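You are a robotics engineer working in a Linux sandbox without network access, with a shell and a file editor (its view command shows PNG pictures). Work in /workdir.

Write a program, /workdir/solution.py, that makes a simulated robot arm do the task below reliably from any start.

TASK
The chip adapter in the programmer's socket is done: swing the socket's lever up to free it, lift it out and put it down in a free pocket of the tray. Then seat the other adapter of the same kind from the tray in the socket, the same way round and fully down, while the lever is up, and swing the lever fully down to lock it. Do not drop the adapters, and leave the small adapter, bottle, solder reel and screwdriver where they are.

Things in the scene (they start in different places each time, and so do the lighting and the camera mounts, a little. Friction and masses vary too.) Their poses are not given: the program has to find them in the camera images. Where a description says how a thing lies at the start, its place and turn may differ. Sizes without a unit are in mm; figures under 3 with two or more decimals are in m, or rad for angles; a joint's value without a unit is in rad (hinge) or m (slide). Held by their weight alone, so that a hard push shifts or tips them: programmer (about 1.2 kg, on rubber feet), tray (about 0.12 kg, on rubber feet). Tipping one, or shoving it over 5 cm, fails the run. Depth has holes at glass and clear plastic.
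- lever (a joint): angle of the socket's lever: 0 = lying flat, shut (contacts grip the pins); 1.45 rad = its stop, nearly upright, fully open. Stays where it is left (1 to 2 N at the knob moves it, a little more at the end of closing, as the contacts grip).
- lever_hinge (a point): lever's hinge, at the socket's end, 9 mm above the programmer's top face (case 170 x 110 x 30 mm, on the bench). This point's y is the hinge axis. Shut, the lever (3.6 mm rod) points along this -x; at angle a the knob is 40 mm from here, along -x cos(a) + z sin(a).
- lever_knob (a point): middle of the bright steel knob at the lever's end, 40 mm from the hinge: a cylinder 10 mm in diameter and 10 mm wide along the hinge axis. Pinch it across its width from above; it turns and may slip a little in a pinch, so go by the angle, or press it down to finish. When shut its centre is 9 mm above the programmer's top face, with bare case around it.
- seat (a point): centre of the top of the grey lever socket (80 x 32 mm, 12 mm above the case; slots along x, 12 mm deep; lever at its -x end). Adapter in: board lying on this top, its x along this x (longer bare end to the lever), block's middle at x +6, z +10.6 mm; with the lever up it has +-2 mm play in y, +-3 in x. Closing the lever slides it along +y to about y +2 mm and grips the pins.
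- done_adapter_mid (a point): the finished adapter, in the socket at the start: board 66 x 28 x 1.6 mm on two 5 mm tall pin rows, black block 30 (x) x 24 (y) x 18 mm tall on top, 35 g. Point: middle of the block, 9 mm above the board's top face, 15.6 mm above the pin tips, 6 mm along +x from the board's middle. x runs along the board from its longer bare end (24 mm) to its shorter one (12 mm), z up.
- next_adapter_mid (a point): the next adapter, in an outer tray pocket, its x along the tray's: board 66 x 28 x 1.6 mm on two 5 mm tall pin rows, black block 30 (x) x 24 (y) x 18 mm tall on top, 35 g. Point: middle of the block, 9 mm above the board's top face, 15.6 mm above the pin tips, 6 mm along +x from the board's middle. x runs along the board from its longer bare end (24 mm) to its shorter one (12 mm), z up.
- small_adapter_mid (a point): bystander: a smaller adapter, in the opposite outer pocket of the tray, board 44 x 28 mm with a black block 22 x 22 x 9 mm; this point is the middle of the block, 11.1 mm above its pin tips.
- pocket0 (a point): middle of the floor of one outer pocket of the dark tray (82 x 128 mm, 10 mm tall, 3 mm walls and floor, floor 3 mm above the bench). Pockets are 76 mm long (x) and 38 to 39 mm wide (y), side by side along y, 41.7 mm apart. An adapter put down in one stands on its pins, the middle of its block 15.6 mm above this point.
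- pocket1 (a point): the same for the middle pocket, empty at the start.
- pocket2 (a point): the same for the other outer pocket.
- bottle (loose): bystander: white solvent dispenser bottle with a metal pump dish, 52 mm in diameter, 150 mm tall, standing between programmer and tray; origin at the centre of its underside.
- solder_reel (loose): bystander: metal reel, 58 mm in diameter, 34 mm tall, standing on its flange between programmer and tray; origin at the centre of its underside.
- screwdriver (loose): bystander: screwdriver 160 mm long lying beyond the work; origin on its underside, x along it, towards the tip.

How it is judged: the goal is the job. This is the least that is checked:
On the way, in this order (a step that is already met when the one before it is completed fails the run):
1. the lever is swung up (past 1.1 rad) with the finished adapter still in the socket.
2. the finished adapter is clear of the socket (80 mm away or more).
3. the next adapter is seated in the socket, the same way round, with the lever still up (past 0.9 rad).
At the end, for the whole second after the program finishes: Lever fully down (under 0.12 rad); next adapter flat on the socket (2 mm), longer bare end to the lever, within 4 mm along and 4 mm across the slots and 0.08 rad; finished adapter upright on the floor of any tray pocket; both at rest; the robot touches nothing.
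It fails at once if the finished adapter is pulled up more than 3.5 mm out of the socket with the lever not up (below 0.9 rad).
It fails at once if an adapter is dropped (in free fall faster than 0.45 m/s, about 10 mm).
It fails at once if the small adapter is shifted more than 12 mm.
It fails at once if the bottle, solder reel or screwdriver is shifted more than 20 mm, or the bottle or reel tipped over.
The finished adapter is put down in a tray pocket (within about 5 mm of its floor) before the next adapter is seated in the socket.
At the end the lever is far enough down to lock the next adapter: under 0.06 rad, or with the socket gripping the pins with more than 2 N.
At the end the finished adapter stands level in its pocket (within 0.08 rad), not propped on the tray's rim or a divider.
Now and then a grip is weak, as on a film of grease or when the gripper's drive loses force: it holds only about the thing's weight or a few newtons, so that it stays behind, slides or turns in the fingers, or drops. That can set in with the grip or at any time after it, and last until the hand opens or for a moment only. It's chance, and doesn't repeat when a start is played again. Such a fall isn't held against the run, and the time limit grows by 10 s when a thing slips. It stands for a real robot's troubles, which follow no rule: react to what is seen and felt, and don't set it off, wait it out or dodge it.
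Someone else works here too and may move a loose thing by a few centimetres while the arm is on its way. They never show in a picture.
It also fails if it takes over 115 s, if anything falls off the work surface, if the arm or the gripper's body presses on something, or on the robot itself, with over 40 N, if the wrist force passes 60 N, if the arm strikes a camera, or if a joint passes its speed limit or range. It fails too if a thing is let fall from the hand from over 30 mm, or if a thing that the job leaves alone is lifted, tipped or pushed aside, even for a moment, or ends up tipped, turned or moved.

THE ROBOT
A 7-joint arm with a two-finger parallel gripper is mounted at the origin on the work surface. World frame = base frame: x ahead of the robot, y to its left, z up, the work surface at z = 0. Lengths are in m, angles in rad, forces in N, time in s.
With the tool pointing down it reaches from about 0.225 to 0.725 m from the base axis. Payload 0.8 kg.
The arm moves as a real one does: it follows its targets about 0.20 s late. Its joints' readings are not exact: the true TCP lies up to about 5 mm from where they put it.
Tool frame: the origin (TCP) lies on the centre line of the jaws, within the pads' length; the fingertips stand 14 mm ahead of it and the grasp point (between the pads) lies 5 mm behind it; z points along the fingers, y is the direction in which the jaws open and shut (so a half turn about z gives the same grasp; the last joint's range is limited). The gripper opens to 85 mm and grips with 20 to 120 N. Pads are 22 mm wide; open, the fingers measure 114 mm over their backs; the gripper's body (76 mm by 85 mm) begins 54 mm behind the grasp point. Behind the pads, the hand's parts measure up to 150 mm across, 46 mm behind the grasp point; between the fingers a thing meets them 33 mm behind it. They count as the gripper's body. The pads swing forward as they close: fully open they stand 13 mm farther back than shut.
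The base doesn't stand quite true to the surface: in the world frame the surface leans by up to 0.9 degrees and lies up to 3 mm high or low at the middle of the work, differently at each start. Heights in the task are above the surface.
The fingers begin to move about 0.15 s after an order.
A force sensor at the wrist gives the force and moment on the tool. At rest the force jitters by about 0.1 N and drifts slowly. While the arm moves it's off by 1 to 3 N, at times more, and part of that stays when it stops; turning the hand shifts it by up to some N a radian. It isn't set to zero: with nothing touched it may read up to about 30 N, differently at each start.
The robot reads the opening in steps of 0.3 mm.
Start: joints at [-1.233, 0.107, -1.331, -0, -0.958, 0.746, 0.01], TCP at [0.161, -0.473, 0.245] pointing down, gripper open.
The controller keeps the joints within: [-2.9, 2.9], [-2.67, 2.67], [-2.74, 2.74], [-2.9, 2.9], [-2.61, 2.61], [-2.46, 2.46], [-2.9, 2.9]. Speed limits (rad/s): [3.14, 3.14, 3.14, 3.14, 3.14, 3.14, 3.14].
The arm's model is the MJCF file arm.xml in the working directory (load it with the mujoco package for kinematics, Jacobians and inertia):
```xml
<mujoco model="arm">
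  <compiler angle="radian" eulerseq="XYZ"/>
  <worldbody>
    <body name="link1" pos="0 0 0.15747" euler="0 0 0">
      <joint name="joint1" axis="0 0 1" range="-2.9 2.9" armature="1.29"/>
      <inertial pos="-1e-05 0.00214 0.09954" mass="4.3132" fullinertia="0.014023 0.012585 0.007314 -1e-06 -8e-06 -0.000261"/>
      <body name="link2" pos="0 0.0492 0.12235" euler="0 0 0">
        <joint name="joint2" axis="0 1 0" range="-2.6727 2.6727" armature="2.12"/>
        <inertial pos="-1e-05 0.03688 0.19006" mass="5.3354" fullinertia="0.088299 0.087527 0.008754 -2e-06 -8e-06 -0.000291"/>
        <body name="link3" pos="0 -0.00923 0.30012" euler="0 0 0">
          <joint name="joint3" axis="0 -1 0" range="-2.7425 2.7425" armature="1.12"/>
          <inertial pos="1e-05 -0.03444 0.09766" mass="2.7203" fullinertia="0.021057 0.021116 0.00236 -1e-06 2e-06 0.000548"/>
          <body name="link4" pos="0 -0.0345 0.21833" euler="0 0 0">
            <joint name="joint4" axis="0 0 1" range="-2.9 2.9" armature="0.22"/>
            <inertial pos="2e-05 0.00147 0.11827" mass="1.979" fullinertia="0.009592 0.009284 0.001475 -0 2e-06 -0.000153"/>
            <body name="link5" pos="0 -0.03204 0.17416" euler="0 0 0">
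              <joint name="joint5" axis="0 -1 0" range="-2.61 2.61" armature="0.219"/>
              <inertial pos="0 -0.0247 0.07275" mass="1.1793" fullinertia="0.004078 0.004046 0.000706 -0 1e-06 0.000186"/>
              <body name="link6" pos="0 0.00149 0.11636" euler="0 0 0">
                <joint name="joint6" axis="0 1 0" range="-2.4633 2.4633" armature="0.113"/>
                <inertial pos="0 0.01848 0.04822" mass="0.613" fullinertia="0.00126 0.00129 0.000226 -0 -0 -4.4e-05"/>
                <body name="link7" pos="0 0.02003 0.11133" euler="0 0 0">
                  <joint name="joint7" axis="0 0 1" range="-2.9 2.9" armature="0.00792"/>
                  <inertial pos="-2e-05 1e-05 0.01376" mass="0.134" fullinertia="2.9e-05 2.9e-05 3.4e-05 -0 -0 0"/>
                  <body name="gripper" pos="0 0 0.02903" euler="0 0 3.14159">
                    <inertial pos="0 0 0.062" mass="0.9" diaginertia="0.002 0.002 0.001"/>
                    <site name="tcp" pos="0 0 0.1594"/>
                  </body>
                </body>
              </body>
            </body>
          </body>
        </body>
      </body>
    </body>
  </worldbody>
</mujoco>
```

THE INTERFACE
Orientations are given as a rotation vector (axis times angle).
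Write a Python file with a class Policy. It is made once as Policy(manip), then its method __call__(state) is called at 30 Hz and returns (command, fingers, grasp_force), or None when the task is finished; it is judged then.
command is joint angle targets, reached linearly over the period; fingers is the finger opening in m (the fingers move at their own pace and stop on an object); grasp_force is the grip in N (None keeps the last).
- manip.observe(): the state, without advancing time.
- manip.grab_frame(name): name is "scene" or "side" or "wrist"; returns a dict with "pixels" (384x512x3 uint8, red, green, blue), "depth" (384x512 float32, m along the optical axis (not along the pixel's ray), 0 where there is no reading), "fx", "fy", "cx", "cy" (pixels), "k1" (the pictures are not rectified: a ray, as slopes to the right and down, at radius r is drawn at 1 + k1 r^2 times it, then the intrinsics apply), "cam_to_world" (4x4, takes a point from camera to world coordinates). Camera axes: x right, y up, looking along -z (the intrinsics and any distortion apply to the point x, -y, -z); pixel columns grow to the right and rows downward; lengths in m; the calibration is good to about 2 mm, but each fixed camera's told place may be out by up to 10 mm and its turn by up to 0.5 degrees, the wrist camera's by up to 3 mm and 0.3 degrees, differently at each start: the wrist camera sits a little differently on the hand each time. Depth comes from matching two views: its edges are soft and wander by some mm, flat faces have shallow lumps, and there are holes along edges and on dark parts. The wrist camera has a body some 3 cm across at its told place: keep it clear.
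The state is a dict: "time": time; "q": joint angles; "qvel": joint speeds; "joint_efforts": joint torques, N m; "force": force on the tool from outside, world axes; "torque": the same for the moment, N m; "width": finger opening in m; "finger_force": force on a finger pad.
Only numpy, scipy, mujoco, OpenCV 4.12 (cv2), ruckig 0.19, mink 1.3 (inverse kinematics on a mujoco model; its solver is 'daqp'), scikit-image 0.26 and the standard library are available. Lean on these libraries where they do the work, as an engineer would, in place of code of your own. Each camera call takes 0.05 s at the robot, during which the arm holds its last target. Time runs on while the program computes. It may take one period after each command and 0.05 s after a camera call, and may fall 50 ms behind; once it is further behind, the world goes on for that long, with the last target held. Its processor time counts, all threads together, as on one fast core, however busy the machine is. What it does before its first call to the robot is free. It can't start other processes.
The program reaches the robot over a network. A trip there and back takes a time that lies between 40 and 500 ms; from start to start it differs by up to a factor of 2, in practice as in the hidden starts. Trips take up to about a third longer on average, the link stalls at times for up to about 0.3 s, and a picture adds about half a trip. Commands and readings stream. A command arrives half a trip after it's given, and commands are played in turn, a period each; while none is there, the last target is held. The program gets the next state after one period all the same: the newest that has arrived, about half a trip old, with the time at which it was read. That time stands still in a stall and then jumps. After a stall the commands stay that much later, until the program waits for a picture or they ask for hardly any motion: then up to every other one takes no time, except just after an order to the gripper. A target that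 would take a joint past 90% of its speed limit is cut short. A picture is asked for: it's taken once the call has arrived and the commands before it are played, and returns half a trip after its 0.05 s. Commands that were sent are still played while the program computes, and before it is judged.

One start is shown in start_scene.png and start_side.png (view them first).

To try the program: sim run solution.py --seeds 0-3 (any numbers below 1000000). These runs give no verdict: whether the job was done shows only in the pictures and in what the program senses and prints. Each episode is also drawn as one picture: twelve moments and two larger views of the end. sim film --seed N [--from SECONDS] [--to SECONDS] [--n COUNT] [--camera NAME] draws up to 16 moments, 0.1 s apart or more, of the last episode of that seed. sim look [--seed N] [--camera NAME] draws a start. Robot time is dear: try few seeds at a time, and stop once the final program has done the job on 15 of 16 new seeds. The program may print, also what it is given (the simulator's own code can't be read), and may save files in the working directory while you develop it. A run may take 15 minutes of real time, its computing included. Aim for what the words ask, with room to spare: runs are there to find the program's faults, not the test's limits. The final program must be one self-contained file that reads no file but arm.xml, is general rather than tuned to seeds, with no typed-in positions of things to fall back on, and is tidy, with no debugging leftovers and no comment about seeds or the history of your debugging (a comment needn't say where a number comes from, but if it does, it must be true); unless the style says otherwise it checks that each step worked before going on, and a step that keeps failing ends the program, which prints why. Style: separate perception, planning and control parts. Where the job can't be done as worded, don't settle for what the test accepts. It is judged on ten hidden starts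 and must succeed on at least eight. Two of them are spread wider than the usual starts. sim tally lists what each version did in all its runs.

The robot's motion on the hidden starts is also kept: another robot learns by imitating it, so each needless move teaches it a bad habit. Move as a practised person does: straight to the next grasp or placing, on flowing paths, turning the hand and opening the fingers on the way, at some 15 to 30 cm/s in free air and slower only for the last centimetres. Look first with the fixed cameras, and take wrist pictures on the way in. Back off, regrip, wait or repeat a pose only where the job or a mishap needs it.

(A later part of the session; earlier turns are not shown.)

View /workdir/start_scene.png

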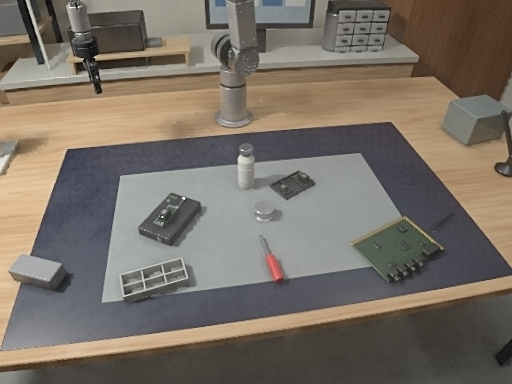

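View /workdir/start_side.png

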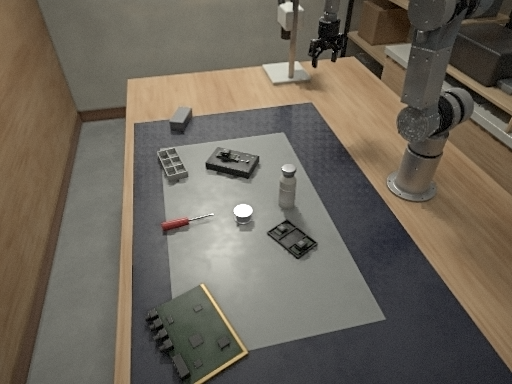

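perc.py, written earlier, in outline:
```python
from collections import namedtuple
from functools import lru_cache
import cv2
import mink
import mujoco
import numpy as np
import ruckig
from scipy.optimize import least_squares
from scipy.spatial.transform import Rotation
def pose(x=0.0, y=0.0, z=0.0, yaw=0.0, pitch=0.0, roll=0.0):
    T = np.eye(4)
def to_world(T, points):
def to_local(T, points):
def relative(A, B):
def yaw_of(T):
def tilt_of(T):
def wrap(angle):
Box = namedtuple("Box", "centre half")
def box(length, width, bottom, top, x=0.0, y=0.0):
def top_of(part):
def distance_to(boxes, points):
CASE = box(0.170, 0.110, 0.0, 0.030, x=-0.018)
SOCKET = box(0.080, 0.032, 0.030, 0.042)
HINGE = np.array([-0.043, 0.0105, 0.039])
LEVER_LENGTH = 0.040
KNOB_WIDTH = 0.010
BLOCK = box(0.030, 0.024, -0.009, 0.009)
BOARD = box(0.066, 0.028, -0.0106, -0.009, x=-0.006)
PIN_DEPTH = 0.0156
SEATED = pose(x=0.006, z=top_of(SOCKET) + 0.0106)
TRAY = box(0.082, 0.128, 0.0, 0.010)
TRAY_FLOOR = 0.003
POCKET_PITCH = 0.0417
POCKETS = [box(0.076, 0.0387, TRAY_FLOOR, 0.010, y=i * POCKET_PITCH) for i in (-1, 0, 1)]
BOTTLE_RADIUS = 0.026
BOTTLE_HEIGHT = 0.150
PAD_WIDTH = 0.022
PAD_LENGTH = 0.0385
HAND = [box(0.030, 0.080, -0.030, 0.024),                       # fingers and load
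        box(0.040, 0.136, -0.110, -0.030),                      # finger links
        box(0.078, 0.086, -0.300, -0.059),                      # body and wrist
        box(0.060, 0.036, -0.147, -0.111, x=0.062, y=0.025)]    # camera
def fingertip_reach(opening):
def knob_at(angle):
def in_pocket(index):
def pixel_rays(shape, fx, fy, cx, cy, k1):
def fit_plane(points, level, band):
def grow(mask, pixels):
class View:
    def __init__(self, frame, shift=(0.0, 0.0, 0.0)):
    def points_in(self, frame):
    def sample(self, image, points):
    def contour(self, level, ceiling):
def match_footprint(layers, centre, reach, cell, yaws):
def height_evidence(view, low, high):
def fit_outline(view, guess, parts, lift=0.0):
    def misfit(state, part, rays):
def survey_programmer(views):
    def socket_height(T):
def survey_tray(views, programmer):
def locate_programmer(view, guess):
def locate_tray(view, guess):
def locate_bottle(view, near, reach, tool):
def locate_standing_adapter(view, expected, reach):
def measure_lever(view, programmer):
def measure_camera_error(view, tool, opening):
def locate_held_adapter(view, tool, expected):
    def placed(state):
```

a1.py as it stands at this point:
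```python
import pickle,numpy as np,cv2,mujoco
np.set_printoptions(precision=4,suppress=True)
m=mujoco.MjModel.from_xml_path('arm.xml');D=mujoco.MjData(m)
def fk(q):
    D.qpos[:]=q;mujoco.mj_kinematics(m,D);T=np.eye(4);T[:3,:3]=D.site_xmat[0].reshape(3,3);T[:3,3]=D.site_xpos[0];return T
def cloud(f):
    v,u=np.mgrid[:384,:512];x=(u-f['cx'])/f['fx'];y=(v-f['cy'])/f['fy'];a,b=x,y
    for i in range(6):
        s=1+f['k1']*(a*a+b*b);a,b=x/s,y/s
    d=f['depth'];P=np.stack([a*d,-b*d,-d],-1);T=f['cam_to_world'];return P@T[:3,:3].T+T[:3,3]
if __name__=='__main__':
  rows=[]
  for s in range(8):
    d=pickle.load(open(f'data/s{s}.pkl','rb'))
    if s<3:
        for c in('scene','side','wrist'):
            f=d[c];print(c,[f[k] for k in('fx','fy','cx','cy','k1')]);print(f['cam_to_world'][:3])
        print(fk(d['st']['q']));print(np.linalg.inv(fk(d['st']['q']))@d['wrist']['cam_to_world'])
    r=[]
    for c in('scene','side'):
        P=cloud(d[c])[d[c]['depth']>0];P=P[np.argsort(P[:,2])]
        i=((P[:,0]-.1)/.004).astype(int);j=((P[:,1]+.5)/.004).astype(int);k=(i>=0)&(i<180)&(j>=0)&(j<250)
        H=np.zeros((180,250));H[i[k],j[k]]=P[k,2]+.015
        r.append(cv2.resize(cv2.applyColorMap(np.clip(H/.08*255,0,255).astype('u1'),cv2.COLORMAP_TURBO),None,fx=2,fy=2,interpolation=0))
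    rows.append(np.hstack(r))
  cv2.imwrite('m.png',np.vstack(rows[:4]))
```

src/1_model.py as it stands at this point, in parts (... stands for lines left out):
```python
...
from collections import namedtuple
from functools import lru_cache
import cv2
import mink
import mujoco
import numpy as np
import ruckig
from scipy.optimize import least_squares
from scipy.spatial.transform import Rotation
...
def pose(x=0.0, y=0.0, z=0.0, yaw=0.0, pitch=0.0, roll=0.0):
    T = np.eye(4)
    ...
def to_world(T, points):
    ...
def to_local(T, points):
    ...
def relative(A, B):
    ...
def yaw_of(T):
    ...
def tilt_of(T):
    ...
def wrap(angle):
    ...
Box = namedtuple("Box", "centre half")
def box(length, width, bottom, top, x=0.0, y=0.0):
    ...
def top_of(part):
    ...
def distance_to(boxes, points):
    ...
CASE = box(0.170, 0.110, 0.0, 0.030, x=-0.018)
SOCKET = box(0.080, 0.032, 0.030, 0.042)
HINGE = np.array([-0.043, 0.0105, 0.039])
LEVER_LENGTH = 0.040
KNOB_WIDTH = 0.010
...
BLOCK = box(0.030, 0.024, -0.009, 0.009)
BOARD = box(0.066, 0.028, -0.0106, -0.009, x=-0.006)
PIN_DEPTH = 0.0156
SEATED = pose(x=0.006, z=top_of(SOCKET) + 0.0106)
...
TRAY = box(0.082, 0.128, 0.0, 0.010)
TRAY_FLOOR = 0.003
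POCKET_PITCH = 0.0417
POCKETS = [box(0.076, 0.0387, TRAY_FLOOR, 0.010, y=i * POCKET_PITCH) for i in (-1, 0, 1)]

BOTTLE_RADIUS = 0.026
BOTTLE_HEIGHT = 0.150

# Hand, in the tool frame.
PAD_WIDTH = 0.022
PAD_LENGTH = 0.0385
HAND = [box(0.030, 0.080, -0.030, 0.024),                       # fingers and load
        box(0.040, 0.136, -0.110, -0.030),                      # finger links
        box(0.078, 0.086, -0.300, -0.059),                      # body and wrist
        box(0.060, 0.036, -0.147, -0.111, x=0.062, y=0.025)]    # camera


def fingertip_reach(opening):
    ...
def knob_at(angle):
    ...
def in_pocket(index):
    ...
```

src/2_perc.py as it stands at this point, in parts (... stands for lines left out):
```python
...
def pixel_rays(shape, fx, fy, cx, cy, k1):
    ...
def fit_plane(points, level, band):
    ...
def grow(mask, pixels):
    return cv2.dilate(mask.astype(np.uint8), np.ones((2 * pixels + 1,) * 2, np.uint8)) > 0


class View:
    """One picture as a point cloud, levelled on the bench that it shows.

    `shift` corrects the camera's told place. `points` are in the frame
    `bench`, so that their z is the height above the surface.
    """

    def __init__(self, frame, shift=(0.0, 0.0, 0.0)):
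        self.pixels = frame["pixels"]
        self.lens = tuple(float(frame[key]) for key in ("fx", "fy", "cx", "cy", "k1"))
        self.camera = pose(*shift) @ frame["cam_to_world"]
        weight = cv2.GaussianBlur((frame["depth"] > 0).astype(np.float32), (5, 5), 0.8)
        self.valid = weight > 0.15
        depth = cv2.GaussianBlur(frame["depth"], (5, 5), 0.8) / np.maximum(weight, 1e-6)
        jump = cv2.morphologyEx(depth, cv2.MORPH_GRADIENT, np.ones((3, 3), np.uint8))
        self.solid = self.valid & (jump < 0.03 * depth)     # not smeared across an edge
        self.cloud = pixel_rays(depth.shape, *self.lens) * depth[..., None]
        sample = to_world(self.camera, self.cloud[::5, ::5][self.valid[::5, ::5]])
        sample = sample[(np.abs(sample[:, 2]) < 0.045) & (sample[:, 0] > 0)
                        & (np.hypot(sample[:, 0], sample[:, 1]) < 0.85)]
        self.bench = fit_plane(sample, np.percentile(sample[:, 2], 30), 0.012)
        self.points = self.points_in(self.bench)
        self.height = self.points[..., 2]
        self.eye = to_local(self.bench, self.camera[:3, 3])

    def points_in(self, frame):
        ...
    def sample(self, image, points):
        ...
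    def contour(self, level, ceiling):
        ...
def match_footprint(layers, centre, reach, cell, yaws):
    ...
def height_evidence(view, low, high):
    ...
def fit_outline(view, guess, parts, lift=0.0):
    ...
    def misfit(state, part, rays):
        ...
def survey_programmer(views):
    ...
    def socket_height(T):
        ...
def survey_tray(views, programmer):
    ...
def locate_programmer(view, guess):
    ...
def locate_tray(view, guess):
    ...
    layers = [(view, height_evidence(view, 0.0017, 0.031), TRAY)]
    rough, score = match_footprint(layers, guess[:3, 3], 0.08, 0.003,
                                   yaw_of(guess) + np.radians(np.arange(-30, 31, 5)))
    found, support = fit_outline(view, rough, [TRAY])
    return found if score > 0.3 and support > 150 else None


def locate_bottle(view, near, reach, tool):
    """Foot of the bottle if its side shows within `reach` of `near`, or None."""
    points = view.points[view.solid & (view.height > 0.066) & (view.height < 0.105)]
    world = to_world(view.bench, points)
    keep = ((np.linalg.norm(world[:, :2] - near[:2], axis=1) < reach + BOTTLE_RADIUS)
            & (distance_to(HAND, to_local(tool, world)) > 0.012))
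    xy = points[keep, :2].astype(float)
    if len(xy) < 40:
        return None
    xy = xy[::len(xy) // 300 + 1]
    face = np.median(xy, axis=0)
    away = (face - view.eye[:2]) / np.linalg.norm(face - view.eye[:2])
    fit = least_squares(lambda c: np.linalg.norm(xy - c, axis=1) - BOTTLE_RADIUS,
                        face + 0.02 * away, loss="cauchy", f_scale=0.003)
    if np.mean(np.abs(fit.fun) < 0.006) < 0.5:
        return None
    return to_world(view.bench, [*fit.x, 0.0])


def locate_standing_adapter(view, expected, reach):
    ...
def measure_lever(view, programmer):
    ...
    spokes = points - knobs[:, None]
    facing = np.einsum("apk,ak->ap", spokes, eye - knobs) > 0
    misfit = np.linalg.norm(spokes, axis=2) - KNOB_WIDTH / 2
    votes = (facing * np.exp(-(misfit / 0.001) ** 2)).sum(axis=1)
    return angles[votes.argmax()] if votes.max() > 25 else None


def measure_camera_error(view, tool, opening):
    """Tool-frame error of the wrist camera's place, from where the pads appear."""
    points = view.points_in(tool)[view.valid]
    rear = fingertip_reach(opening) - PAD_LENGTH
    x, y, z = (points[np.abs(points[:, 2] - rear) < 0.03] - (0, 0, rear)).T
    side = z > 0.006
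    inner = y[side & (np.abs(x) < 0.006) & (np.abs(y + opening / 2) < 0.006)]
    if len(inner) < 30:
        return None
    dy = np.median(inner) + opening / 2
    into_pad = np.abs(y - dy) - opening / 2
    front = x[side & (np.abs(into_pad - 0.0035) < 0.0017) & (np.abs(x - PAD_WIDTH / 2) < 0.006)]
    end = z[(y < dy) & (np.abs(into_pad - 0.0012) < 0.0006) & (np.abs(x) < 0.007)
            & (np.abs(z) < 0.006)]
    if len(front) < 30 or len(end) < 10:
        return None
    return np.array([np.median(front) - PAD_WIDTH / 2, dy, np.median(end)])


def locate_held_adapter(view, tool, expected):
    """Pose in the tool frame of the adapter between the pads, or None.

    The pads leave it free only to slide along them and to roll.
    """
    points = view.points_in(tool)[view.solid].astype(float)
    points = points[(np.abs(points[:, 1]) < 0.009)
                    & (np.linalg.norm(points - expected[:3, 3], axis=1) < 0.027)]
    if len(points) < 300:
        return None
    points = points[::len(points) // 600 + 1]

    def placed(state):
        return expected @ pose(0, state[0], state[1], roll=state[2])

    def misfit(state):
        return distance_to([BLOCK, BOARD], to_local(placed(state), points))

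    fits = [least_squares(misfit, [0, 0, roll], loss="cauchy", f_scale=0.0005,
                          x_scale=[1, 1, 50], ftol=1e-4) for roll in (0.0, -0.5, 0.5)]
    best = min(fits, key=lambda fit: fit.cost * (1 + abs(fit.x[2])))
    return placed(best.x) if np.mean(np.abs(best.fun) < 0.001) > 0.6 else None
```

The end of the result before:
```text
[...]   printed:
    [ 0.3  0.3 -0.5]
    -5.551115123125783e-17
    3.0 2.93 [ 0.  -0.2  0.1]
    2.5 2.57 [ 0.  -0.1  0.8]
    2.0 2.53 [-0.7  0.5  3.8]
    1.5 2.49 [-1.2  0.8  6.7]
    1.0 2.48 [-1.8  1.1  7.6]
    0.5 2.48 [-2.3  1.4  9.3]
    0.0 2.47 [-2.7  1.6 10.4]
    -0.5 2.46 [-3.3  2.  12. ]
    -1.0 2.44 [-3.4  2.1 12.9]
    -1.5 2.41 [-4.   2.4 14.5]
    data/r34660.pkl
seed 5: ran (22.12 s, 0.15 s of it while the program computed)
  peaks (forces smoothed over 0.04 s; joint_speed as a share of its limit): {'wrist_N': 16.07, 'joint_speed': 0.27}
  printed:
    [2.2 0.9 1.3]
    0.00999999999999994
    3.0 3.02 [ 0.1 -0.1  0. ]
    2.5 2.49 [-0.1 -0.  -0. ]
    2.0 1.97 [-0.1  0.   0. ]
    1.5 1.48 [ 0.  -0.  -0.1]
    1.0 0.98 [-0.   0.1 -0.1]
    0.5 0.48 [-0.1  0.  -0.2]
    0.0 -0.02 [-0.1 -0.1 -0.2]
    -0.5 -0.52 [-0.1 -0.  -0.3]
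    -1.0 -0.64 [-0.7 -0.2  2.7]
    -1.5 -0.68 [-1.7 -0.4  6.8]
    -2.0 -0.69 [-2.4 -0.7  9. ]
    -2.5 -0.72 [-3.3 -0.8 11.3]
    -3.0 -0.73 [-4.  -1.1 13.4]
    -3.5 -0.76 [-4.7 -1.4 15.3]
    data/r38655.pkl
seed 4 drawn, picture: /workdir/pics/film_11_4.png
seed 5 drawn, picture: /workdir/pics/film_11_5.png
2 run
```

```bash
cd /workdir; mv data/r34660.pkl data/touch4.pkl; mv data/r38655.pkl data/touch5.pkl; cat > t2.py <<'E'
from perc import *
import pickle
np.set_printoptions(precision=2,suppress=True,linewidth=200)
def an(f,P):
    v=View(f);P=locate_programmer(v,P);L=v.points_in(P)[v.solid]
    case=L[(distance_to([CASE],L[:,:2])<-.006)&(abs(L[:,1])>.025)&(abs(L[:,2]-.03)<.003),2]
    blk=L[(abs(L[:,0]-.006)<.011)&(abs(L[:,1]-.002)<.008),2]
    c=to_local(P,to_world(v.bench,v.contour(.015,.04)));eye=to_local(P,v.camera[:3,3]);c=eye+(c-eye)*(eye[2]-np.median(case))/(eye[2]-.015);c=c[abs(c[:,0]+.018)<.07]
    W=np.median(c[abs(c[:,1]-.055)<.004,1])-np.median(c[abs(c[:,1]+.055)<.004,1])
    print('case %.2f block %.2f width %.2f eye %.1f'%(np.median(case)*1e3,np.median(blk)*1e3,W*1e3,eye[2]*1e3),P[:3,3]*1e3,P[:2,2]*1e3)
l,F=pickle.load(open('data/ex1.pkl','rb'))
for i in(0,1,2,3,5):an(F[i],pose(.66,-.14,0,-.6))
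for n,P in(('4',pose(.6,-.288,0,-.5)),('5',pose(.468,.12,0,-.25))):an(pickle.load(open(f'data/touch{n}.pkl','rb'))[1][2],P)
E
python t2.py
```

```text
case 30.15 block 61.19 width 108.02 eye 348.7 [ 657.94 -139.72   -0.49] [  3.42 -12.69]
case 30.12 block 61.24 width 108.47 eye 349.9 [ 658.18 -139.79   -0.51] [  3.51 -12.75]
case 30.12 block 61.22 width 107.82 eye 270.2 [ 657.66 -139.48   -0.39] [  3.48 -12.61]
case 30.12 block 61.25 width 107.31 eye 224.9 [ 658.44 -139.78   -0.31] [  3.67 -12.72]
case 30.13 block 61.21 width 108.00 eye 269.8 [ 657.62 -139.77   -0.4 ] [  3.56 -12.61]
case 30.14 block 61.35 width 107.99 eye 269.0 [ 593.14 -296.71   -1.94] [14.44 -0.85]
case 30.06 block 61.13 width 107.91 eye 269.4 [469.27 120.28  -2.3 ] [  2.68 -10.27]
```

```bash
cd /workdir; python - <<'E'
s=open('src/1_model.py').read()
s=s.replace("PAD_LENGTH = 0.0385","PAD_LENGTH = 0.038")
open('src/1_model.py','w').write(s)
s=open('src/2_perc.py').read()
s=s.replace('''    `shift` corrects the camera's told place. `points` are in the frame
    `bench`, so that their z is the height above the surface.
''','''    `camera` and `tool` are the poses at the time of the picture. `points` are
    in the frame `bench`, so that their z is the height above the surface.
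''').replace("def __init__(self, frame, shift=(0.0, 0.0, 0.0)):","def __init__(self, frame, camera, tool):").replace('''self.camera = pose(*shift) @ frame["cam_to_world"]''',"self.camera, self.tool = camera, tool")
s=s.replace("def locate_bottle(view, near, reach, tool)","def locate_bottle(view, near, reach)").replace("to_local(tool, world)","to_local(view.tool, world)")
s=s.replace("(view, tool, opening)","(view, opening)").replace("(view, tool, expected)","(view, expected)").replace("view.points_in(tool)","view.points_in(view.tool)")
s=s.replace("from where the pads appear.","from where the open pads appear.")
s+='''class Cameras:
    """Takes views. The wrist camera's mount is corrected once, at rest."""

    def __init__(self, manip, tool, opening):
        self.manip = manip
        frame = manip.grab_frame("wrist")
        self.told_mount = relative(tool, frame["cam_to_world"])
        error = measure_camera_error(View(frame, frame["cam_to_world"], tool), opening)
        self.mount = self.told_mount if error is None else pose(*-error) @ self.told_mount

    def fixed(self, name, tool):
        frame = self.manip.grab_frame(name)
        return View(frame, frame["cam_to_world"], tool)

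    def wrist(self):
        frame = self.manip.grab_frame("wrist")
        tool = frame["cam_to_world"] @ np.linalg.inv(self.told_mount)
        return View(frame, tool @ self.mount, tool)


'''
s=s.replace('''    """Takes views. The wrist camera's mount is corrected once, at rest."""

    def __init__(self, manip, tool, opening):
        self.manip = manip
        frame = manip.grab_frame("wrist")
''','''    """Takes views with the fixed cameras and the wrist camera."""

    def __init__(self, manip):
        self.manip = manip
        self.told_mount = self.mount = None

    def calibrate(self, tool, opening):
        """Correct the wrist camera's mount, with the arm at rest and the hand open."""
        frame = self.manip.grab_frame("wrist")
''')
open('src/2_perc.py','w').write(s)
E
cat > src/5_job.py <<'E'
# --------------------------------------------------------------------------
# The job
# --------------------------------------------------------------------------

TRIES = 4
LEVER_OPEN = 1.40
KNOB_OPENING = 0.024
BLOCK_OPENING = 0.044
CARRY_HEIGHT = 0.130
BUMP_FORCE = 8.0


class Mishap(Exception):
    """A step went wrong and may be tried again."""


class GiveUp(Exception):
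    """The job cannot go on."""


def required(value, name):
    if value is None:
        raise GiveUp(f"cannot find the {name}")
    return value


class Job:
    def __init__(self, arm, cameras):
        self.arm, self.cameras = arm, cameras
        self.programmer = self.tray = self.bottle = self.view = None

    def run(self):
        try:
            self.survey()
            yield from self.open_lever()
            yield from self.unload()
            yield from self.load()
            yield from self.close_lever()
            print("Done: the next adapter is locked in and the finished one is in the tray.")
        except GiveUp as reason:
            print(f"Stopped: {reason}.")

    def survey(self):
        views = [self.cameras.fixed(name, self.arm.tool) for name in ("scene", "side")]
        self.arm.state = self.cameras.manip.observe()
        self.cameras.calibrate(self.arm.measured_tool(), self.arm.state["width"])
        self.programmer = required(survey_programmer(views), "programmer")
        self.tray = required(survey_tray(views, self.programmer), "tray")
        between = (self.programmer[:3, 3] + self.tray[:3, 3]) / 2
        sightings = [locate_bottle(view, between, 0.28) for view in views]
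        self.bottle = np.mean([s for s in sightings if s is not None], axis=0) * (1, 1, 0)
        dbg(self, 'survey', self.programmer, self.tray, self.bottle * 1e3, (self.cameras.mount - self.cameras.told_mount)[:3, 3] * 1e3)

    def look(self):
        yield from self.arm.hold(0.13)
        self.view = self.cameras.wrist()
        self.arm.state = self.cameras.manip.observe()

    def travel(self, goal, lift=None, **options):
        leave = [self.arm.tool] + ([at_height(self.arm.tool, lift)] if lift else [])
        return (yield from self.arm.follow(route(leave, [goal], self.bottle), **options))

    def reach_down(self, goal):
        force = self.arm.force_gauge()
        gap = -relative(goal, self.arm.tool)[2, 3]
        if (yield from self.arm.move(backed_off(goal, 0.8 * gap), goal, last=NEAR_SPEED,
                                     stop=lambda: force()[2] > BUMP_FORCE)):
            raise Mishap("bump")

    def swing(self, start, end):
        arm = self.arm
        yield from self.reach_down(knob_grasp(self.programmer, start))
        yield from arm.hold(0.1)
        force = arm.force_gauge()
        ok = yield from arm.grip(KNOB_WIDTH, 20.0)
        dbg(self, 'pinch', ok, arm.state['width'], arm.state['finger_force'], force())
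        if ok:
            r = yield from arm.follow(Path(lever_swing(self.programmer, start, end)), speed=0.06, last=0.025,
                                  stop=lambda: not arm.holds(KNOB_WIDTH) or np.linalg.norm(force()) > 20)
            yield from arm.hold(0.25)
            dbg(self, 'swung', r, force())
        yield from arm.release(KNOB_OPENING)

    def see_programmer(self):
        yield from self.look()
        self.programmer = required(locate_programmer(self.view, self.programmer), "programmer")
        self.angle = measure_lever(self.view, self.programmer)
        dbg(self, 'programmer', self.programmer, self.angle)

    def open_lever(self):
        arm = self.arm
        arm.opening = KNOB_OPENING
        yield from self.travel(backed_off(knob_grasp(self.programmer, 0), 0.09, -0.015))
        yield from self.see_programmer()
        yield from self.swing(0, LEVER_OPEN)
        self.side = choose_side([self.programmer @ SEATED] + [self.tray @ in_pocket(i) for i in (0, -1, 1)], arm.tool, self.bottle)
        arm.opening = BLOCK_OPENING
        yield from self.travel(backed_off(self.programmer @ SEATED @ block_grasp(self.side), 0.06, 0.012), lift=0.122)
        yield from self.see_programmer()
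        if self.angle is None or self.angle < 1.2:
            raise GiveUp("lever")

    def fetch(self, adapter, place):
        arm = self.arm
        grasp = block_grasp(self.side)
        yield from self.reach_down(adapter @ grasp)
        yield from arm.hold(0.1)
        force = arm.force_gauge()
        ok = yield from arm.grip(0.030, 30.0)
        dbg(self, 'grip', ok, arm.state['width'], arm.state['finger_force'], force())
        if not ok or (yield from self.travel(at_height(backed_off(place @ grasp, 0, 0.015), CARRY_HEIGHT), lift=CARRY_HEIGHT + 0.01, first=NEAR_SPEED, stop=lambda: not arm.holds(0.03))):
            dbg(self, 'lost', arm.measured_tool())
            yield from arm.hold(1)
            yield from self.look()
            raise GiveUp("lost")

    def put(self, place):
        arm = self.arm
        nominal = np.linalg.inv(block_grasp(self.side))
        held = locate_held_adapter(self.view, nominal)
        dbg(self, 'held', relative(nominal, held))
        goal = place @ np.linalg.inv(held)
        force = arm.force_gauge()
        yield from self.reach_down(backed_off(goal, -0.0005))
        touched = lambda: force()[2] > 3
        r = yield from arm.move(backed_off(goal, -0.003), speed=0.002, stop=touched)
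        dbg(self, 'put', r, force(), relative(goal, arm.measured_tool()), relative(goal, arm.tool))
        yield from arm.move(at_height(arm.tool, arm.measured_tool()[2, 3]))
        yield from arm.release(BLOCK_OPENING)

    def unload(self):
        adapter = required(locate_standing_adapter(self.view, self.programmer @ SEATED, (0.008, 0.008)), "adapter")
        dbg(self, 'done', relative(self.programmer @ SEATED, adapter))
        yield from self.fetch(adapter, self.tray @ in_pocket(0))
        yield from self.look()
        self.tray = required(locate_tray(self.view, self.tray), "tray")
        near = locate_standing_adapter(self.view, self.tray @ in_pocket(self.side), (0.02, 0.008))
        self.pocket = self.side if near is not None else -self.side
        dbg(self, 'tray', self.tray, self.side, self.pocket)
        yield from self.put(self.tray @ in_pocket(0))
        yield from self.travel(backed_off(self.tray @ in_pocket(self.pocket) @ block_grasp(self.side), 0.055, 0.01), lift=0.08, first=0.08)
        yield from self.look()
        self.tray = required(locate_tray(self.view, self.tray), "tray")
        a = locate_standing_adapter(self.view, self.tray @ in_pocket(0), (0.008, 0.008))
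        dbg(self, 'placed', self.tray, a if a is None else relative(self.tray @ in_pocket(0), a))

    def load(self):
        adapter = required(locate_standing_adapter(self.view, self.tray @ in_pocket(self.pocket), (0.02, 0.008)), "next")
        dbg(self, 'next', relative(self.tray @ in_pocket(self.pocket), adapter))
        yield from self.fetch(adapter, self.programmer @ SEATED)
        yield from self.see_programmer()
        yield from self.put(self.programmer @ SEATED)
        yield from self.travel(backed_off(knob_grasp(self.programmer, LEVER_OPEN), 0.045), lift=0.135, first=0.08)
        yield from self.see_programmer()
        a = locate_standing_adapter(self.view, self.programmer @ SEATED, (0.008, 0.008))
        dbg(self, 'seated', relative(self.programmer @ SEATED, a))

    def close_lever(self):
        self.arm.opening = KNOB_OPENING
        yield from self.swing(self.angle, -0.01)
        yield from self.travel(backed_off(knob_grasp(self.programmer, 0), 0.07, -0.02), lift=0.09, first=0.08)
        yield from self.see_programmer()
        a = locate_standing_adapter(self.view, self.programmer @ SEATED, (0.008, 0.008))
        dbg(self, 'locked', relative(self.programmer @ SEATED, a))


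class Policy:
    def __init__(self, manip):
        self.arm = Arm(manip.observe())
        self.commands = Job(self.arm, Cameras(manip)).run()

    def __call__(self, state):
        self.arm.state = state
        return next(self.commands, None)
E
cat >> dev_tail.py <<'E'
def dbg(job,*a):
    def f(x):
        if isinstance(x,np.ndarray) and x.shape==(4,4): return np.r_[x[:3,3]*1e3,Rotation.from_matrix(x[:3,:3]).as_euler('ZYX',degrees=True)]
        if isinstance(x,float): return round(x,4)
        return x
    print('%.1f'%job.arm.state['time'],*map(f,a))
E
cat > mk.sh <<'E'
cat src/[1-5]*.py dev_tail.py > dev.py
cat src/[1-5]*.py | grep -v '^ *dbg(' > solution.py
E
sh mk.sh; sim run dev.py --seeds 0-1
```

```text
seed 0: ran (33.17 s, 0.31 s of it while the program computed)
  peaks (forces smoothed over 0.04 s; joint_speed as a share of its limit): {'wrist_N': 9.46, 'joint_speed': 0.68}
  printed:
    0.5 survey [ 666.  -138.     0.   -37.5    0.     0. ] [588. 204.   0.  15.   0.   0.] [441.8 -16.9   0. ] [ 1.6 -0.9  2. ]
    3.8 programmer [ 660.7 -140.5   -2.5  -33.7    0.5    0.5] 0.01
    5.8 pinch True 0.0089 23.6033 [-0.7 -0.2  0.9]
    7.6 swung False [-5.3  1.6 -0.9]
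    9.5 programmer [ 659.8 -139.6   -2.3  -34.     0.8    0.1] 1.3
    9.5 done [-0.   2.2 -0.5 -0.5  0.3  0.3]
    11.4 grip True 0.0292 32.0535 [ 0.2 -0.2 -0.2]
    13.9 tray [587.3 199.    1.3  15.6  -0.    0.7] 1 1
    13.9 held [ 0.  -0.6 -0.3  0.   0.  -0.1]
    16.2 put True [-0.6 -0.1  3.7] [ 0.1  0.3  0.5 -0.  -0.  -0. ] [-0.   0.   2.2  0.   0.  -0. ]
    17.8 placed [586.7 200.2   1.1  15.    0.    0.5] [ 1.2 -1.5 -0.5 -0.7  0.7 -1.4]
    17.8 next [ 2.1  0.4 -0.8  0.5  0.6 -0.4]
    19.6 grip True 0.0292 33.9768 [ 0.3  0.3 -0.4]
    22.5 programmer [ 659.3 -139.5   -2.3  -33.8    0.8    0.1] 1.31
    22.5 held [ 0.   0.  -0.2  0.   0.   0.3]
    24.2 put True [ 0.1 -0.3  0.1] [-0.1 -0.1 -0.1  0.  -0.   0. ] [ 0.   0.   1.1 -0.   0.  -0. ]
    26.5 programmer [ 659.1 -139.3   -2.4  -33.7    0.6    0.5] 1.33
    26.5 seated [ 0.6 -0.2 -0.5  1.2 -0.1  0.1]
    28.5 pinch True 0.0089 23.4257 [-0.4 -0.6  0.5]
    30.1 swung False [-3.  -0.1  6.1]
    31.7 programmer [ 660.2 -139.9   -2.5  -33.6    0.6    0.5] 0.08
    31.7 locked [-0.4  1.6 -0.4 -0.9  0.1 -0.1]
    Done: the next adapter is locked in and the finished one is in the tray.
    data/r86797.pkl
seed 1: ran (35.22 s, 0.28 s of it while the program computed)
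  peaks (forces smoothed over 0.04 s; joint_speed as a share of its limit): {'wrist_N': 10.82, 'joint_speed': 0.66}
  printed:
    0.6 survey [534. 126.   0.  30.   0.   0.] [ 630.  -168.     0.    -7.5    0.     0. ] [474.2 -54.4  -0. ] [1.1 2.1 2.1]
    4.6 programmer [524.8 118.   -3.5  30.3   1.    0.4] 0.02
    6.7 pinch True 0.0089 23.6009 [ 0.1 -0.6  0.7]
    8.4 swung False [-5.2 -1.   0.4]
    10.5 programmer [522.6 118.3  -3.2  30.1   1.1   0.2] 1.31
    10.5 done [ 0.8  2.3 -0.6  1.3  0.4 -0.6]
    12.4 grip True 0.0292 31.284 [ 0.3 -0.2  0.5]
    15.1 tray [ 623.9 -171.    -4.5   -6.9    1.1   -0.3] 1 -1
    15.1 held [-0.  -1.1 -5.4  0.   0.   0.9]
    17.5 put True [-1.   0.1  3.8] [-0.1  0.3  0.5 -0.  -0.  -0. ] [ 0.  -0.   2.4  0.   0.  -0. ]
    19.3 placed [ 624.1 -171.1   -4.7   -6.4    1.1   -0.3] [ 1.1  0.1 -0.6  0.7  0.2  0.3]
    19.3 next [-0.2  0.9 -0.5 -0.5  0.4 -0.2]
    21.3 grip True 0.0292 33.3219 [ 0.5  0.5 -0.1]
    24.1 programmer [522.8 118.2  -3.2  30.    1.    0.2] 1.32
    24.1 held [ 0.  -0.7 -0.5  0.   0.   0.8]
    26.2 put True [-0.3  0.1  3.7] [-0.   0.2  0.3 -0.  -0.  -0. ] [ 0. -0.  2.  0. -0. -0.]
    28.7 programmer [522.1 117.6  -3.4  29.9   1.    0.4] 1.31
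    28.7 seated [ 1.3 -0.5 -0.5  2.   0.2  0.8]
    30.5 pinch True 0.0089 23.432 [-0.1 -0.3  1. ]
    32.2 swung False [-2.  -3.5  6.2]
    33.7 programmer [522.8 118.1  -3.5  30.2   1.    0.4] 0.1
    33.7 locked [ 0.3  1.4 -0.6  0.7  0.4  0. ]
    Done: the next adapter is locked in and the finished one is in the tray.
    data/r87932.pkl
seed 0 drawn, picture: /workdir/pics/film_13_0.png
seed 1 drawn, picture: /workdir/pics/film_13_1.png
2 run
```

View /workdir/pics/film_13_1.png

```bash
cd /workdir; cat > show.py <<'E'
import pickle,cv2,numpy as np,sys
l,F=pickle.load(open(f'data/{sys.argv[1]}.pkl','rb'))
I=[cv2.putText(f['pixels'][...,::-1].copy(),'%d %.1f'%(i,f['st']['time']),(5,20),0,.6,(0,0,255),2) for i,f in enumerate(F)][int(sys.argv[2]) if len(sys.argv)>2 else 3:][:12]
I+=[I[0]*0]*(-len(I)%3)
cv2.imwrite('m.png',np.vstack([np.hstack(I[i:i+3]) for i in range(0,len(I),3)]))
E
cat > lg.py <<'E'
import pickle,sys
from a1 import *
np.set_printoptions(precision=1,linewidth=200)
l,F=pickle.load(open(f'data/{sys.argv[1]}.pkl','rb'));a,b,n=float(sys.argv[2]),float(sys.argv[3]),int(sys.argv[4]);z=None
for st,q,w,f in l[::n]:
    if a<=st['time']<=b:
        if z is None:z=st['force']
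        print('%.2f'%st['time'],fk(q)[:3,3]*1e3,fk(st['q'])[:3,3]*1e3,st['force']-z,'%.1f %.1f %.1f'%(w*1e3,st['width']*1e3,st['finger_force']))
E
python show.py r87932; python lg.py r87932 5.5 9.4 3; echo; python lg.py r87932 11.8 15 4; echo;python lg.py r87932 30.2 33 3
```

View /workdir/m.png

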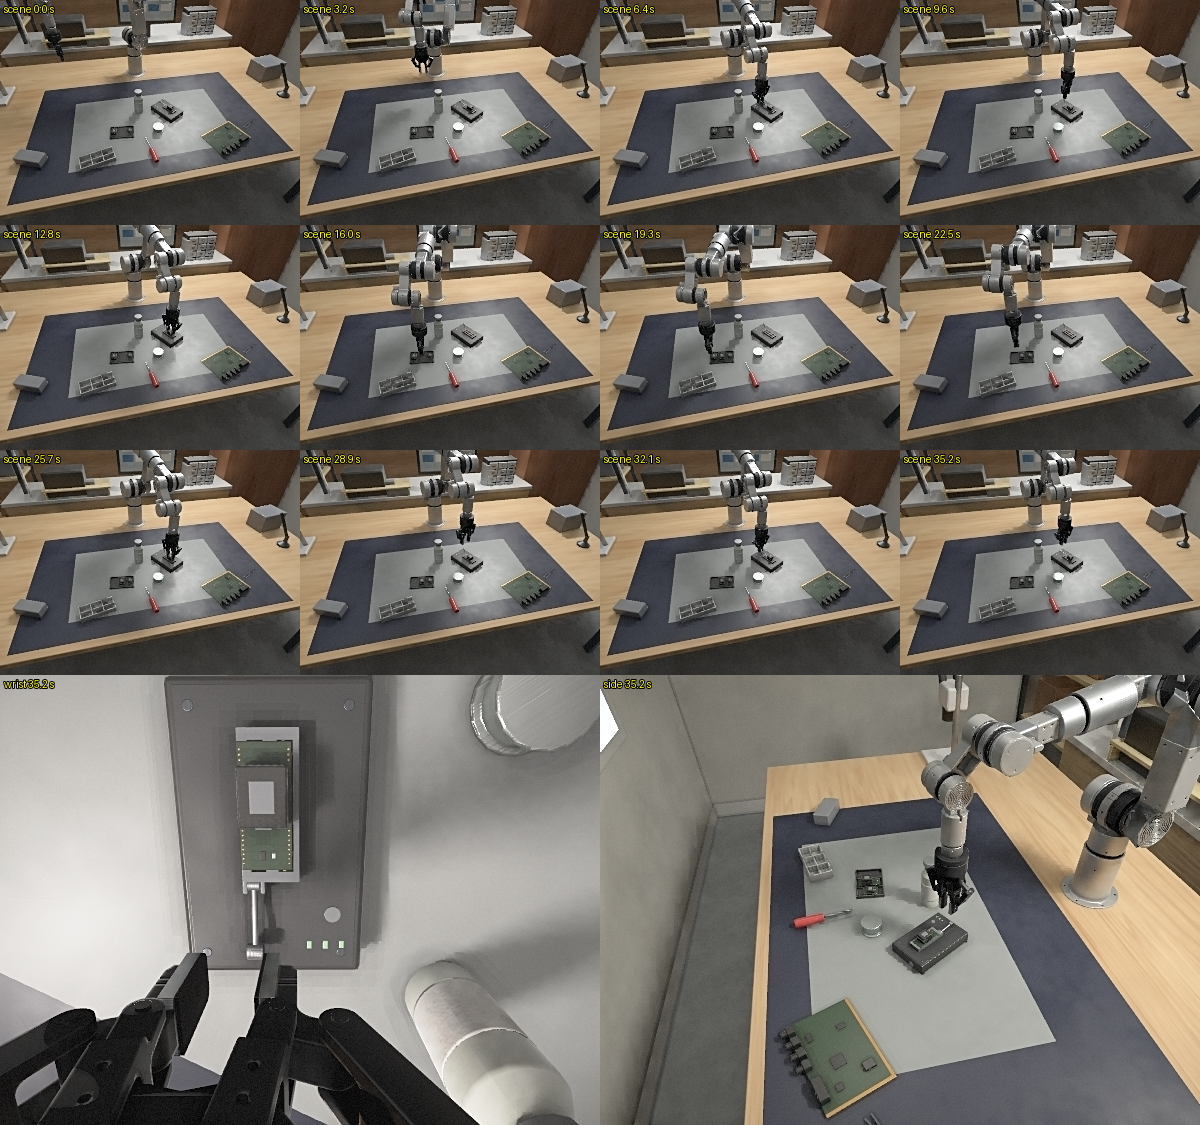

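```text
5.50 [449.   85.3  58.2] [451.7  86.4  88.6] [0. 0. 0.] 24.0 24.1 0.0
5.60 [448.9  85.3  52.7] [450.   85.6  73. ] [ 0.  1. -1.] 24.0 24.1 0.0
5.70 [448.9  85.3  50.5] [449.2  85.3  65. ] [-0.3  0.4 -0.7] 24.0 24.1 0.0
5.80 [448.8  85.3  48.1] [450.1  85.3  62.8] [0.1 0.5 0.2] 24.0 24.1 0.0
5.90 [448.8  85.3  46. ] [450.9  85.4  60.7] [-0.   0.7  0.5] 24.0 24.1 0.0
6.00 [448.8  85.3  46. ] [449.7  85.2  55.8] [-0.5  0.   0.3] 24.0 24.1 0.0
6.10 [448.8  85.3  46. ] [448.7  85.1  52. ] [-0.1  0.7  0.2] 0.0 24.1 0.0
6.20 [448.8  85.3  46. ] [449.4  85.3  49.7] [0.  0.8 0.4] 0.0 24.1 0.0
6.30 [448.8  85.3  46. ] [448.7  85.2  47.3] [ 0.   0.5 -0.2] 0.0 24.1 0.0
6.40 [448.8  85.3  46. ] [448.7  85.2  46.4] [-0.   0.7  0.2] 0.0 24.1 0.0
6.50 [448.8  85.3  46. ] [449.   85.3  46.4] [0.1 0.5 0.1] 0.0 16.9 0.0
6.60 [448.8  85.3  46. ] [449.2  84.9  46.4] [0.  0.3 0.9] 0.0 8.9 23.6
6.70 [448.8  85.3  46.1] [449.2  84.9  46.4] [ 0.2 -0.3  1. ] 0.0 8.9 23.6
6.80 [449.   85.4  48.9] [449.2  84.9  46.4] [ 0.2 -0.3  1.3] 0.0 8.9 23.6
6.90 [449.8  85.8  54.7] [449.2  84.9  46.4] [ 0.2 -0.6  1.8] 0.0 8.9 23.7
7.00 [451.4  86.7  60.4] [449.2  84.9  46.4] [ 0.2 -0.8  2.2] 0.0 8.9 23.7
7.10 [453.8  88.   65.8] [449.2  84.9  46.4] [ 0.4 -1.   2.2] 0.0 8.9 23.7
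7.20 [456.8  89.7  70.7] [449.2  84.9  46.5] [ 2.1 -0.7 -0.5] 0.0 8.9 23.5
7.30 [460.4  91.8  75. ] [449.4  85.1  49.6] [ 3.7 -1.  -5.1] 0.0 8.9 23.1
7.40 [463.7  93.7  78.1] [448.4  86.   54.5] [ 2.  -0.1 -6.1] 0.0 8.9 22.9
7.50 [466.8  95.5  80.3] [449.9  87.1  60.5] [ 1.2 -0.3 -5.6] 0.0 8.9 22.7
7.60 [468.8  96.7  81.5] [452.9  88.8  67.1] [ 0.1 -0.2 -6.1] 0.0 8.9 22.5
7.70 [470.9  97.9  82.5] [456.3  90.7  72.1] [-0.6 -0.7 -5.7] 0.0 8.9 22.3
7.80 [472.8  99.   83.3] [459.4  92.4  75.6] [-1.5 -0.9 -5.1] 0.0 8.9 22.2
7.90 [474.9 100.2  84. ] [462.2  94.   78.2] [-2.4 -1.1 -4.4] 0.0 8.9 22.1
8.00 [477.  101.4  84.6] [464.7  95.5  80.1] [-3.6 -1.3 -3.1] 0.0 8.9 22.1
8.10 [478.2 102.1  84.8] [467.2  96.9  81.6] [-4.8 -1.3 -1.8] 0.0 8.9 22.2
8.20 [478.2 102.1  84.8] [469.6  98.3  82.9] [-5.  -0.6 -0.6] 0.0 8.9 22.3
8.30 [478.2 102.1  84.8] [471.8  99.5  83.9] [-5.6 -0.9 -0. ] 0.0 8.9 22.3
8.40 [478.2 102.1  84.8] [473.9 100.8  84.6] [-5.  -1.   0.8] 0.0 8.9 22.3
8.50 [478.2 102.1  84.8] [475.6 101.7  85.2] [-5.1 -0.7  0.6] 24.0 8.9 22.3
8.60 [478.2 102.1  84.8] [476.2 102.1  85.3] [-5.5 -0.6  0.2] 24.0 8.9 22.3
8.70 [478.2 102.1  84.9] [476.3 102.2  85.3] [-5.5 -0.9  0.5] 44.0 8.9 22.3
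8.80 [478.2 102.1  88. ] [476.4 102.2  85.4] [-5.5 -0.9  0.4] 44.0 8.9 22.3
8.90 [478.2 102.1  99.4] [484.2 104.1  87.5] [1.4 0.7 0.2] 44.0 21.0 0.0
9.00 [481.5 102.6 113.4] [483.1 104.   87. ] [ 0.7  0.7 -0.5] 44.0 24.1 0.0
9.10 [489.  103.7 118.1] [481.6 103.4  87.3] [0.2 0.3 0.2] 44.0 26.5 0.0
9.20 [496.9 104.9 119.6] [479.1 103.   87.4] [0.6 0.7 0. ] 44.0 40.9 0.0
9.30 [504.8 106.  119.8] [475.9 102.3  93.3] [-0.4  0.8 -1.1] 44.0 44.0 0.0
9.40 [512.7 107.2 119.2] [482.3 103.3 107.5] [-0.2  0.9  0.1] 44.0 44.0 0.0

11.88 [528.4 124.2  57. ] [528.2 124.2  61.7] [0. 0. 0.] 18.0 44.0 0.0
12.02 [528.4 124.2  57. ] [528.6 124.3  58.8] [ 1.  -0.3 -0.4] 18.0 44.0 0.0
12.15 [528.4 124.2  57. ] [528.2 124.2  57.3] [ 0.3 -0.1 -0.4] 18.0 44.0 0.0
12.28 [528.4 124.2  57. ] [528.6 124.3  57.3] [0.7 0.  0.1] 18.0 32.0 0.5
12.42 [528.4 124.2  57. ] [529.  124.3  57.5] [ 0.5 -0.2 -0.2] 18.0 29.2 31.3
12.55 [528.4 124.2  59.3] [528.9 124.2  57.5] [ 0.3 -0.2  1.1] 18.0 29.2 31.4
12.68 [528.4 124.2  64.3] [528.9 124.2  57.5] [ 0.4 -0.2  1.5] 18.0 29.2 31.5
12.82 [528.4 124.2  73.7] [528.9 124.2  57.5] [ 0.2 -0.1  2.4] 18.0 29.2 31.6
12.95 [528.4 124.2  92.6] [528.8 124.2  57.5] [1.3 0.3 2.4] 18.0 29.2 31.6
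13.08 [532.6 118.9 123.9] [525.6 122.7  59.1] [ 0.7 -1.1 -1.5] 18.0 29.2 30.8
13.22 [552.2  93.8 138.6] [526.2 123.6  68.6] [ 1.2 -0.3 -0.5] 18.0 29.9 2.4
13.35 [572.9  64.2 137.8] [526.9 123.9  85.6] [ 0.7 -0.1 -1.8] 18.0 28.9 36.5
13.48 [589.5  32.3 136.7] [531.2 121.4 112.6] [-1.6  0.4 -0.4] 18.0 28.9 36.5
13.62 [603.   -1.1 135.6] [548.6 103.7 135.3] [0.2 0.1 0.8] 18.0 28.9 36.6
13.75 [614.1 -35.4 134.5] [565.5  76.6 138.6] [ 1.4 -0.1 -0.2] 18.0 28.9 36.6
13.88 [622.7 -70.3 133.4] [582.6  45.8 138.2] [ 1.5 -0.7 -0.2] 18.0 28.9 36.6
14.02 [ 628.6 -105.9  132.3] [597.1  13.1 137.1] [ 0.8 -0.5 -1.3] 18.0 28.9 36.6
14.15 [ 631.4 -141.6  131.2] [609.2 -20.8 135.7] [ 1.9  0.4 -0.1] 18.0 28.9 36.6
14.28 [ 633.1 -169.6  130.4] [618.8 -55.5 134.4] [0.6 0.3 0.1] 18.0 28.9 36.6
14.42 [ 633.9 -182.4  130. ] [625.7 -90.8 133. ] [ 0.7  0.5 -1.1] 18.0 28.9 36.6
14.55 [ 634.  -183.7  130. ] [ 629.7 -126.4  131.7] [ 0.7  0.9 -0.8] 18.0 28.9 36.6
14.68 [ 634.  -183.6  130. ] [ 631.4 -157.7  130.4] [ 1.2 -0.4 -0.6] 18.0 28.9 36.6

30.23 [472.3 100.4  84.3] [472.2 100.3  84.6] [0. 0. 0.] 0.0 24.1 0.0
30.32 [472.3 100.4  84.3] [472.5 100.4  84.6] [-0.   0.2 -0. ] 0.0 16.9 0.0
30.43 [472.3 100.4  84.3] [472.6 100.1  84.6] [ 0.3 -0.2  1.9] 0.0 8.9 23.6
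30.52 [472.3 100.3  84.2] [472.6 100.1  84.6] [ 0.1 -0.3  0.9] 0.0 8.9 23.4
30.62 [469.9  99.   83.4] [472.6 100.2  84.6] [ 0.  -0.3  1.1] 0.0 8.9 23.4
30.73 [465.2  96.3  81.2] [472.6 100.1  84.6] [-0.  -0.4  1.3] 0.0 8.9 23.5
30.82 [460.7  93.7  78.1] [472.6 100.2  84.6] [ 0.1 -0.5  1.3] 0.0 8.9 23.5
30.93 [456.7  91.4  74.3] [472.6 100.2  84.6] [ 0.2 -0.6  3. ] 0.0 8.9 23.6
31.02 [453.2  89.5  69.8] [471.9  99.8  84.3] [ 0.7 -0.3  4.9] 0.0 8.9 23.8
31.12 [450.4  87.9  65.1] [470.   98.6  83.6] [1.5 0.6 7.1] 0.0 8.9 24.0
31.23 [448.7  87.   61.1] [467.9  97.4  82.6] [1.6 1.9 9.5] 0.0 8.9 24.1
31.32 [447.7  86.4  58. ] [463.3  94.7  79.8] [-0.2  0.6 11. ] 0.0 8.9 24.5
31.43 [447.   86.   55.2] [457.8  91.6  74.9] [-1.2 -1.6 11.4] 0.0 8.9 24.9
31.52 [446.6  85.8  53.2] [453.6  89.2  69.7] [-1.2 -1.8  8.7] 0.0 8.9 25.0
31.62 [446.2  85.6  50.7] [450.7  87.6  64.9] [-1.1 -2.8  7.5] 0.0 8.9 25.2
31.73 [446.   85.5  48.3] [448.8  86.6  61. ] [-1.7 -3.2  7.9] 0.0 8.9 25.3
31.82 [445.8  85.5  46. ] [447.6  85.9  57.8] [-1.4 -3.1  7.1] 0.0 8.9 25.3
31.93 [445.8  85.5  45.7] [446.9  85.5  55.6] [-1.5 -3.4  6.7] 0.0 8.9 25.4
32.02 [445.8  85.5  45.7] [446.4  85.3  53.6] [-1.8 -3.4  6.4] 0.0 8.9 25.5
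32.12 [445.8  85.5  45.7] [445.9  85.   51.2] [-1.8 -3.6  6.2] 0.0 8.9 25.5
32.23 [445.8  85.5  45.7] [445.5  84.8  48.8] [-2.  -3.8  6. ] 24.0 8.9 25.6
32.33 [445.8  85.5  45.7] [445.3  84.7  47.7] [-1.9 -3.6  6. ] 24.0 8.9 25.6
32.42 [445.8  85.5  45.7] [445.3  84.7  47.3] [-1.9 -3.5  6.2] 24.0 8.9 25.6
32.52 [445.8  85.5  47.1] [445.3  84.7  47.2] [-1.9 -3.6  6.4] 24.0 8.9 25.6
32.62 [445.8  85.5  53.8] [445.7  85.9  46.1] [ 0.9  0.  -0.2] 24.0 16.2 0.0
32.73 [445.8  85.5  64.8] [444.7  85.1  45.1] [ 0.3 -0.8  0.1] 24.0 24.1 0.0
32.83 [447.   86.1  82.2] [444.6  85.7  45.2] [-0.2  0.2  0.1] 24.0 24.1 0.0
32.92 [453.4  89.6 100.3] [444.3  85.7  45.1] [ 0.4  0.4 -0.1] 24.0 24.1 0.0
```

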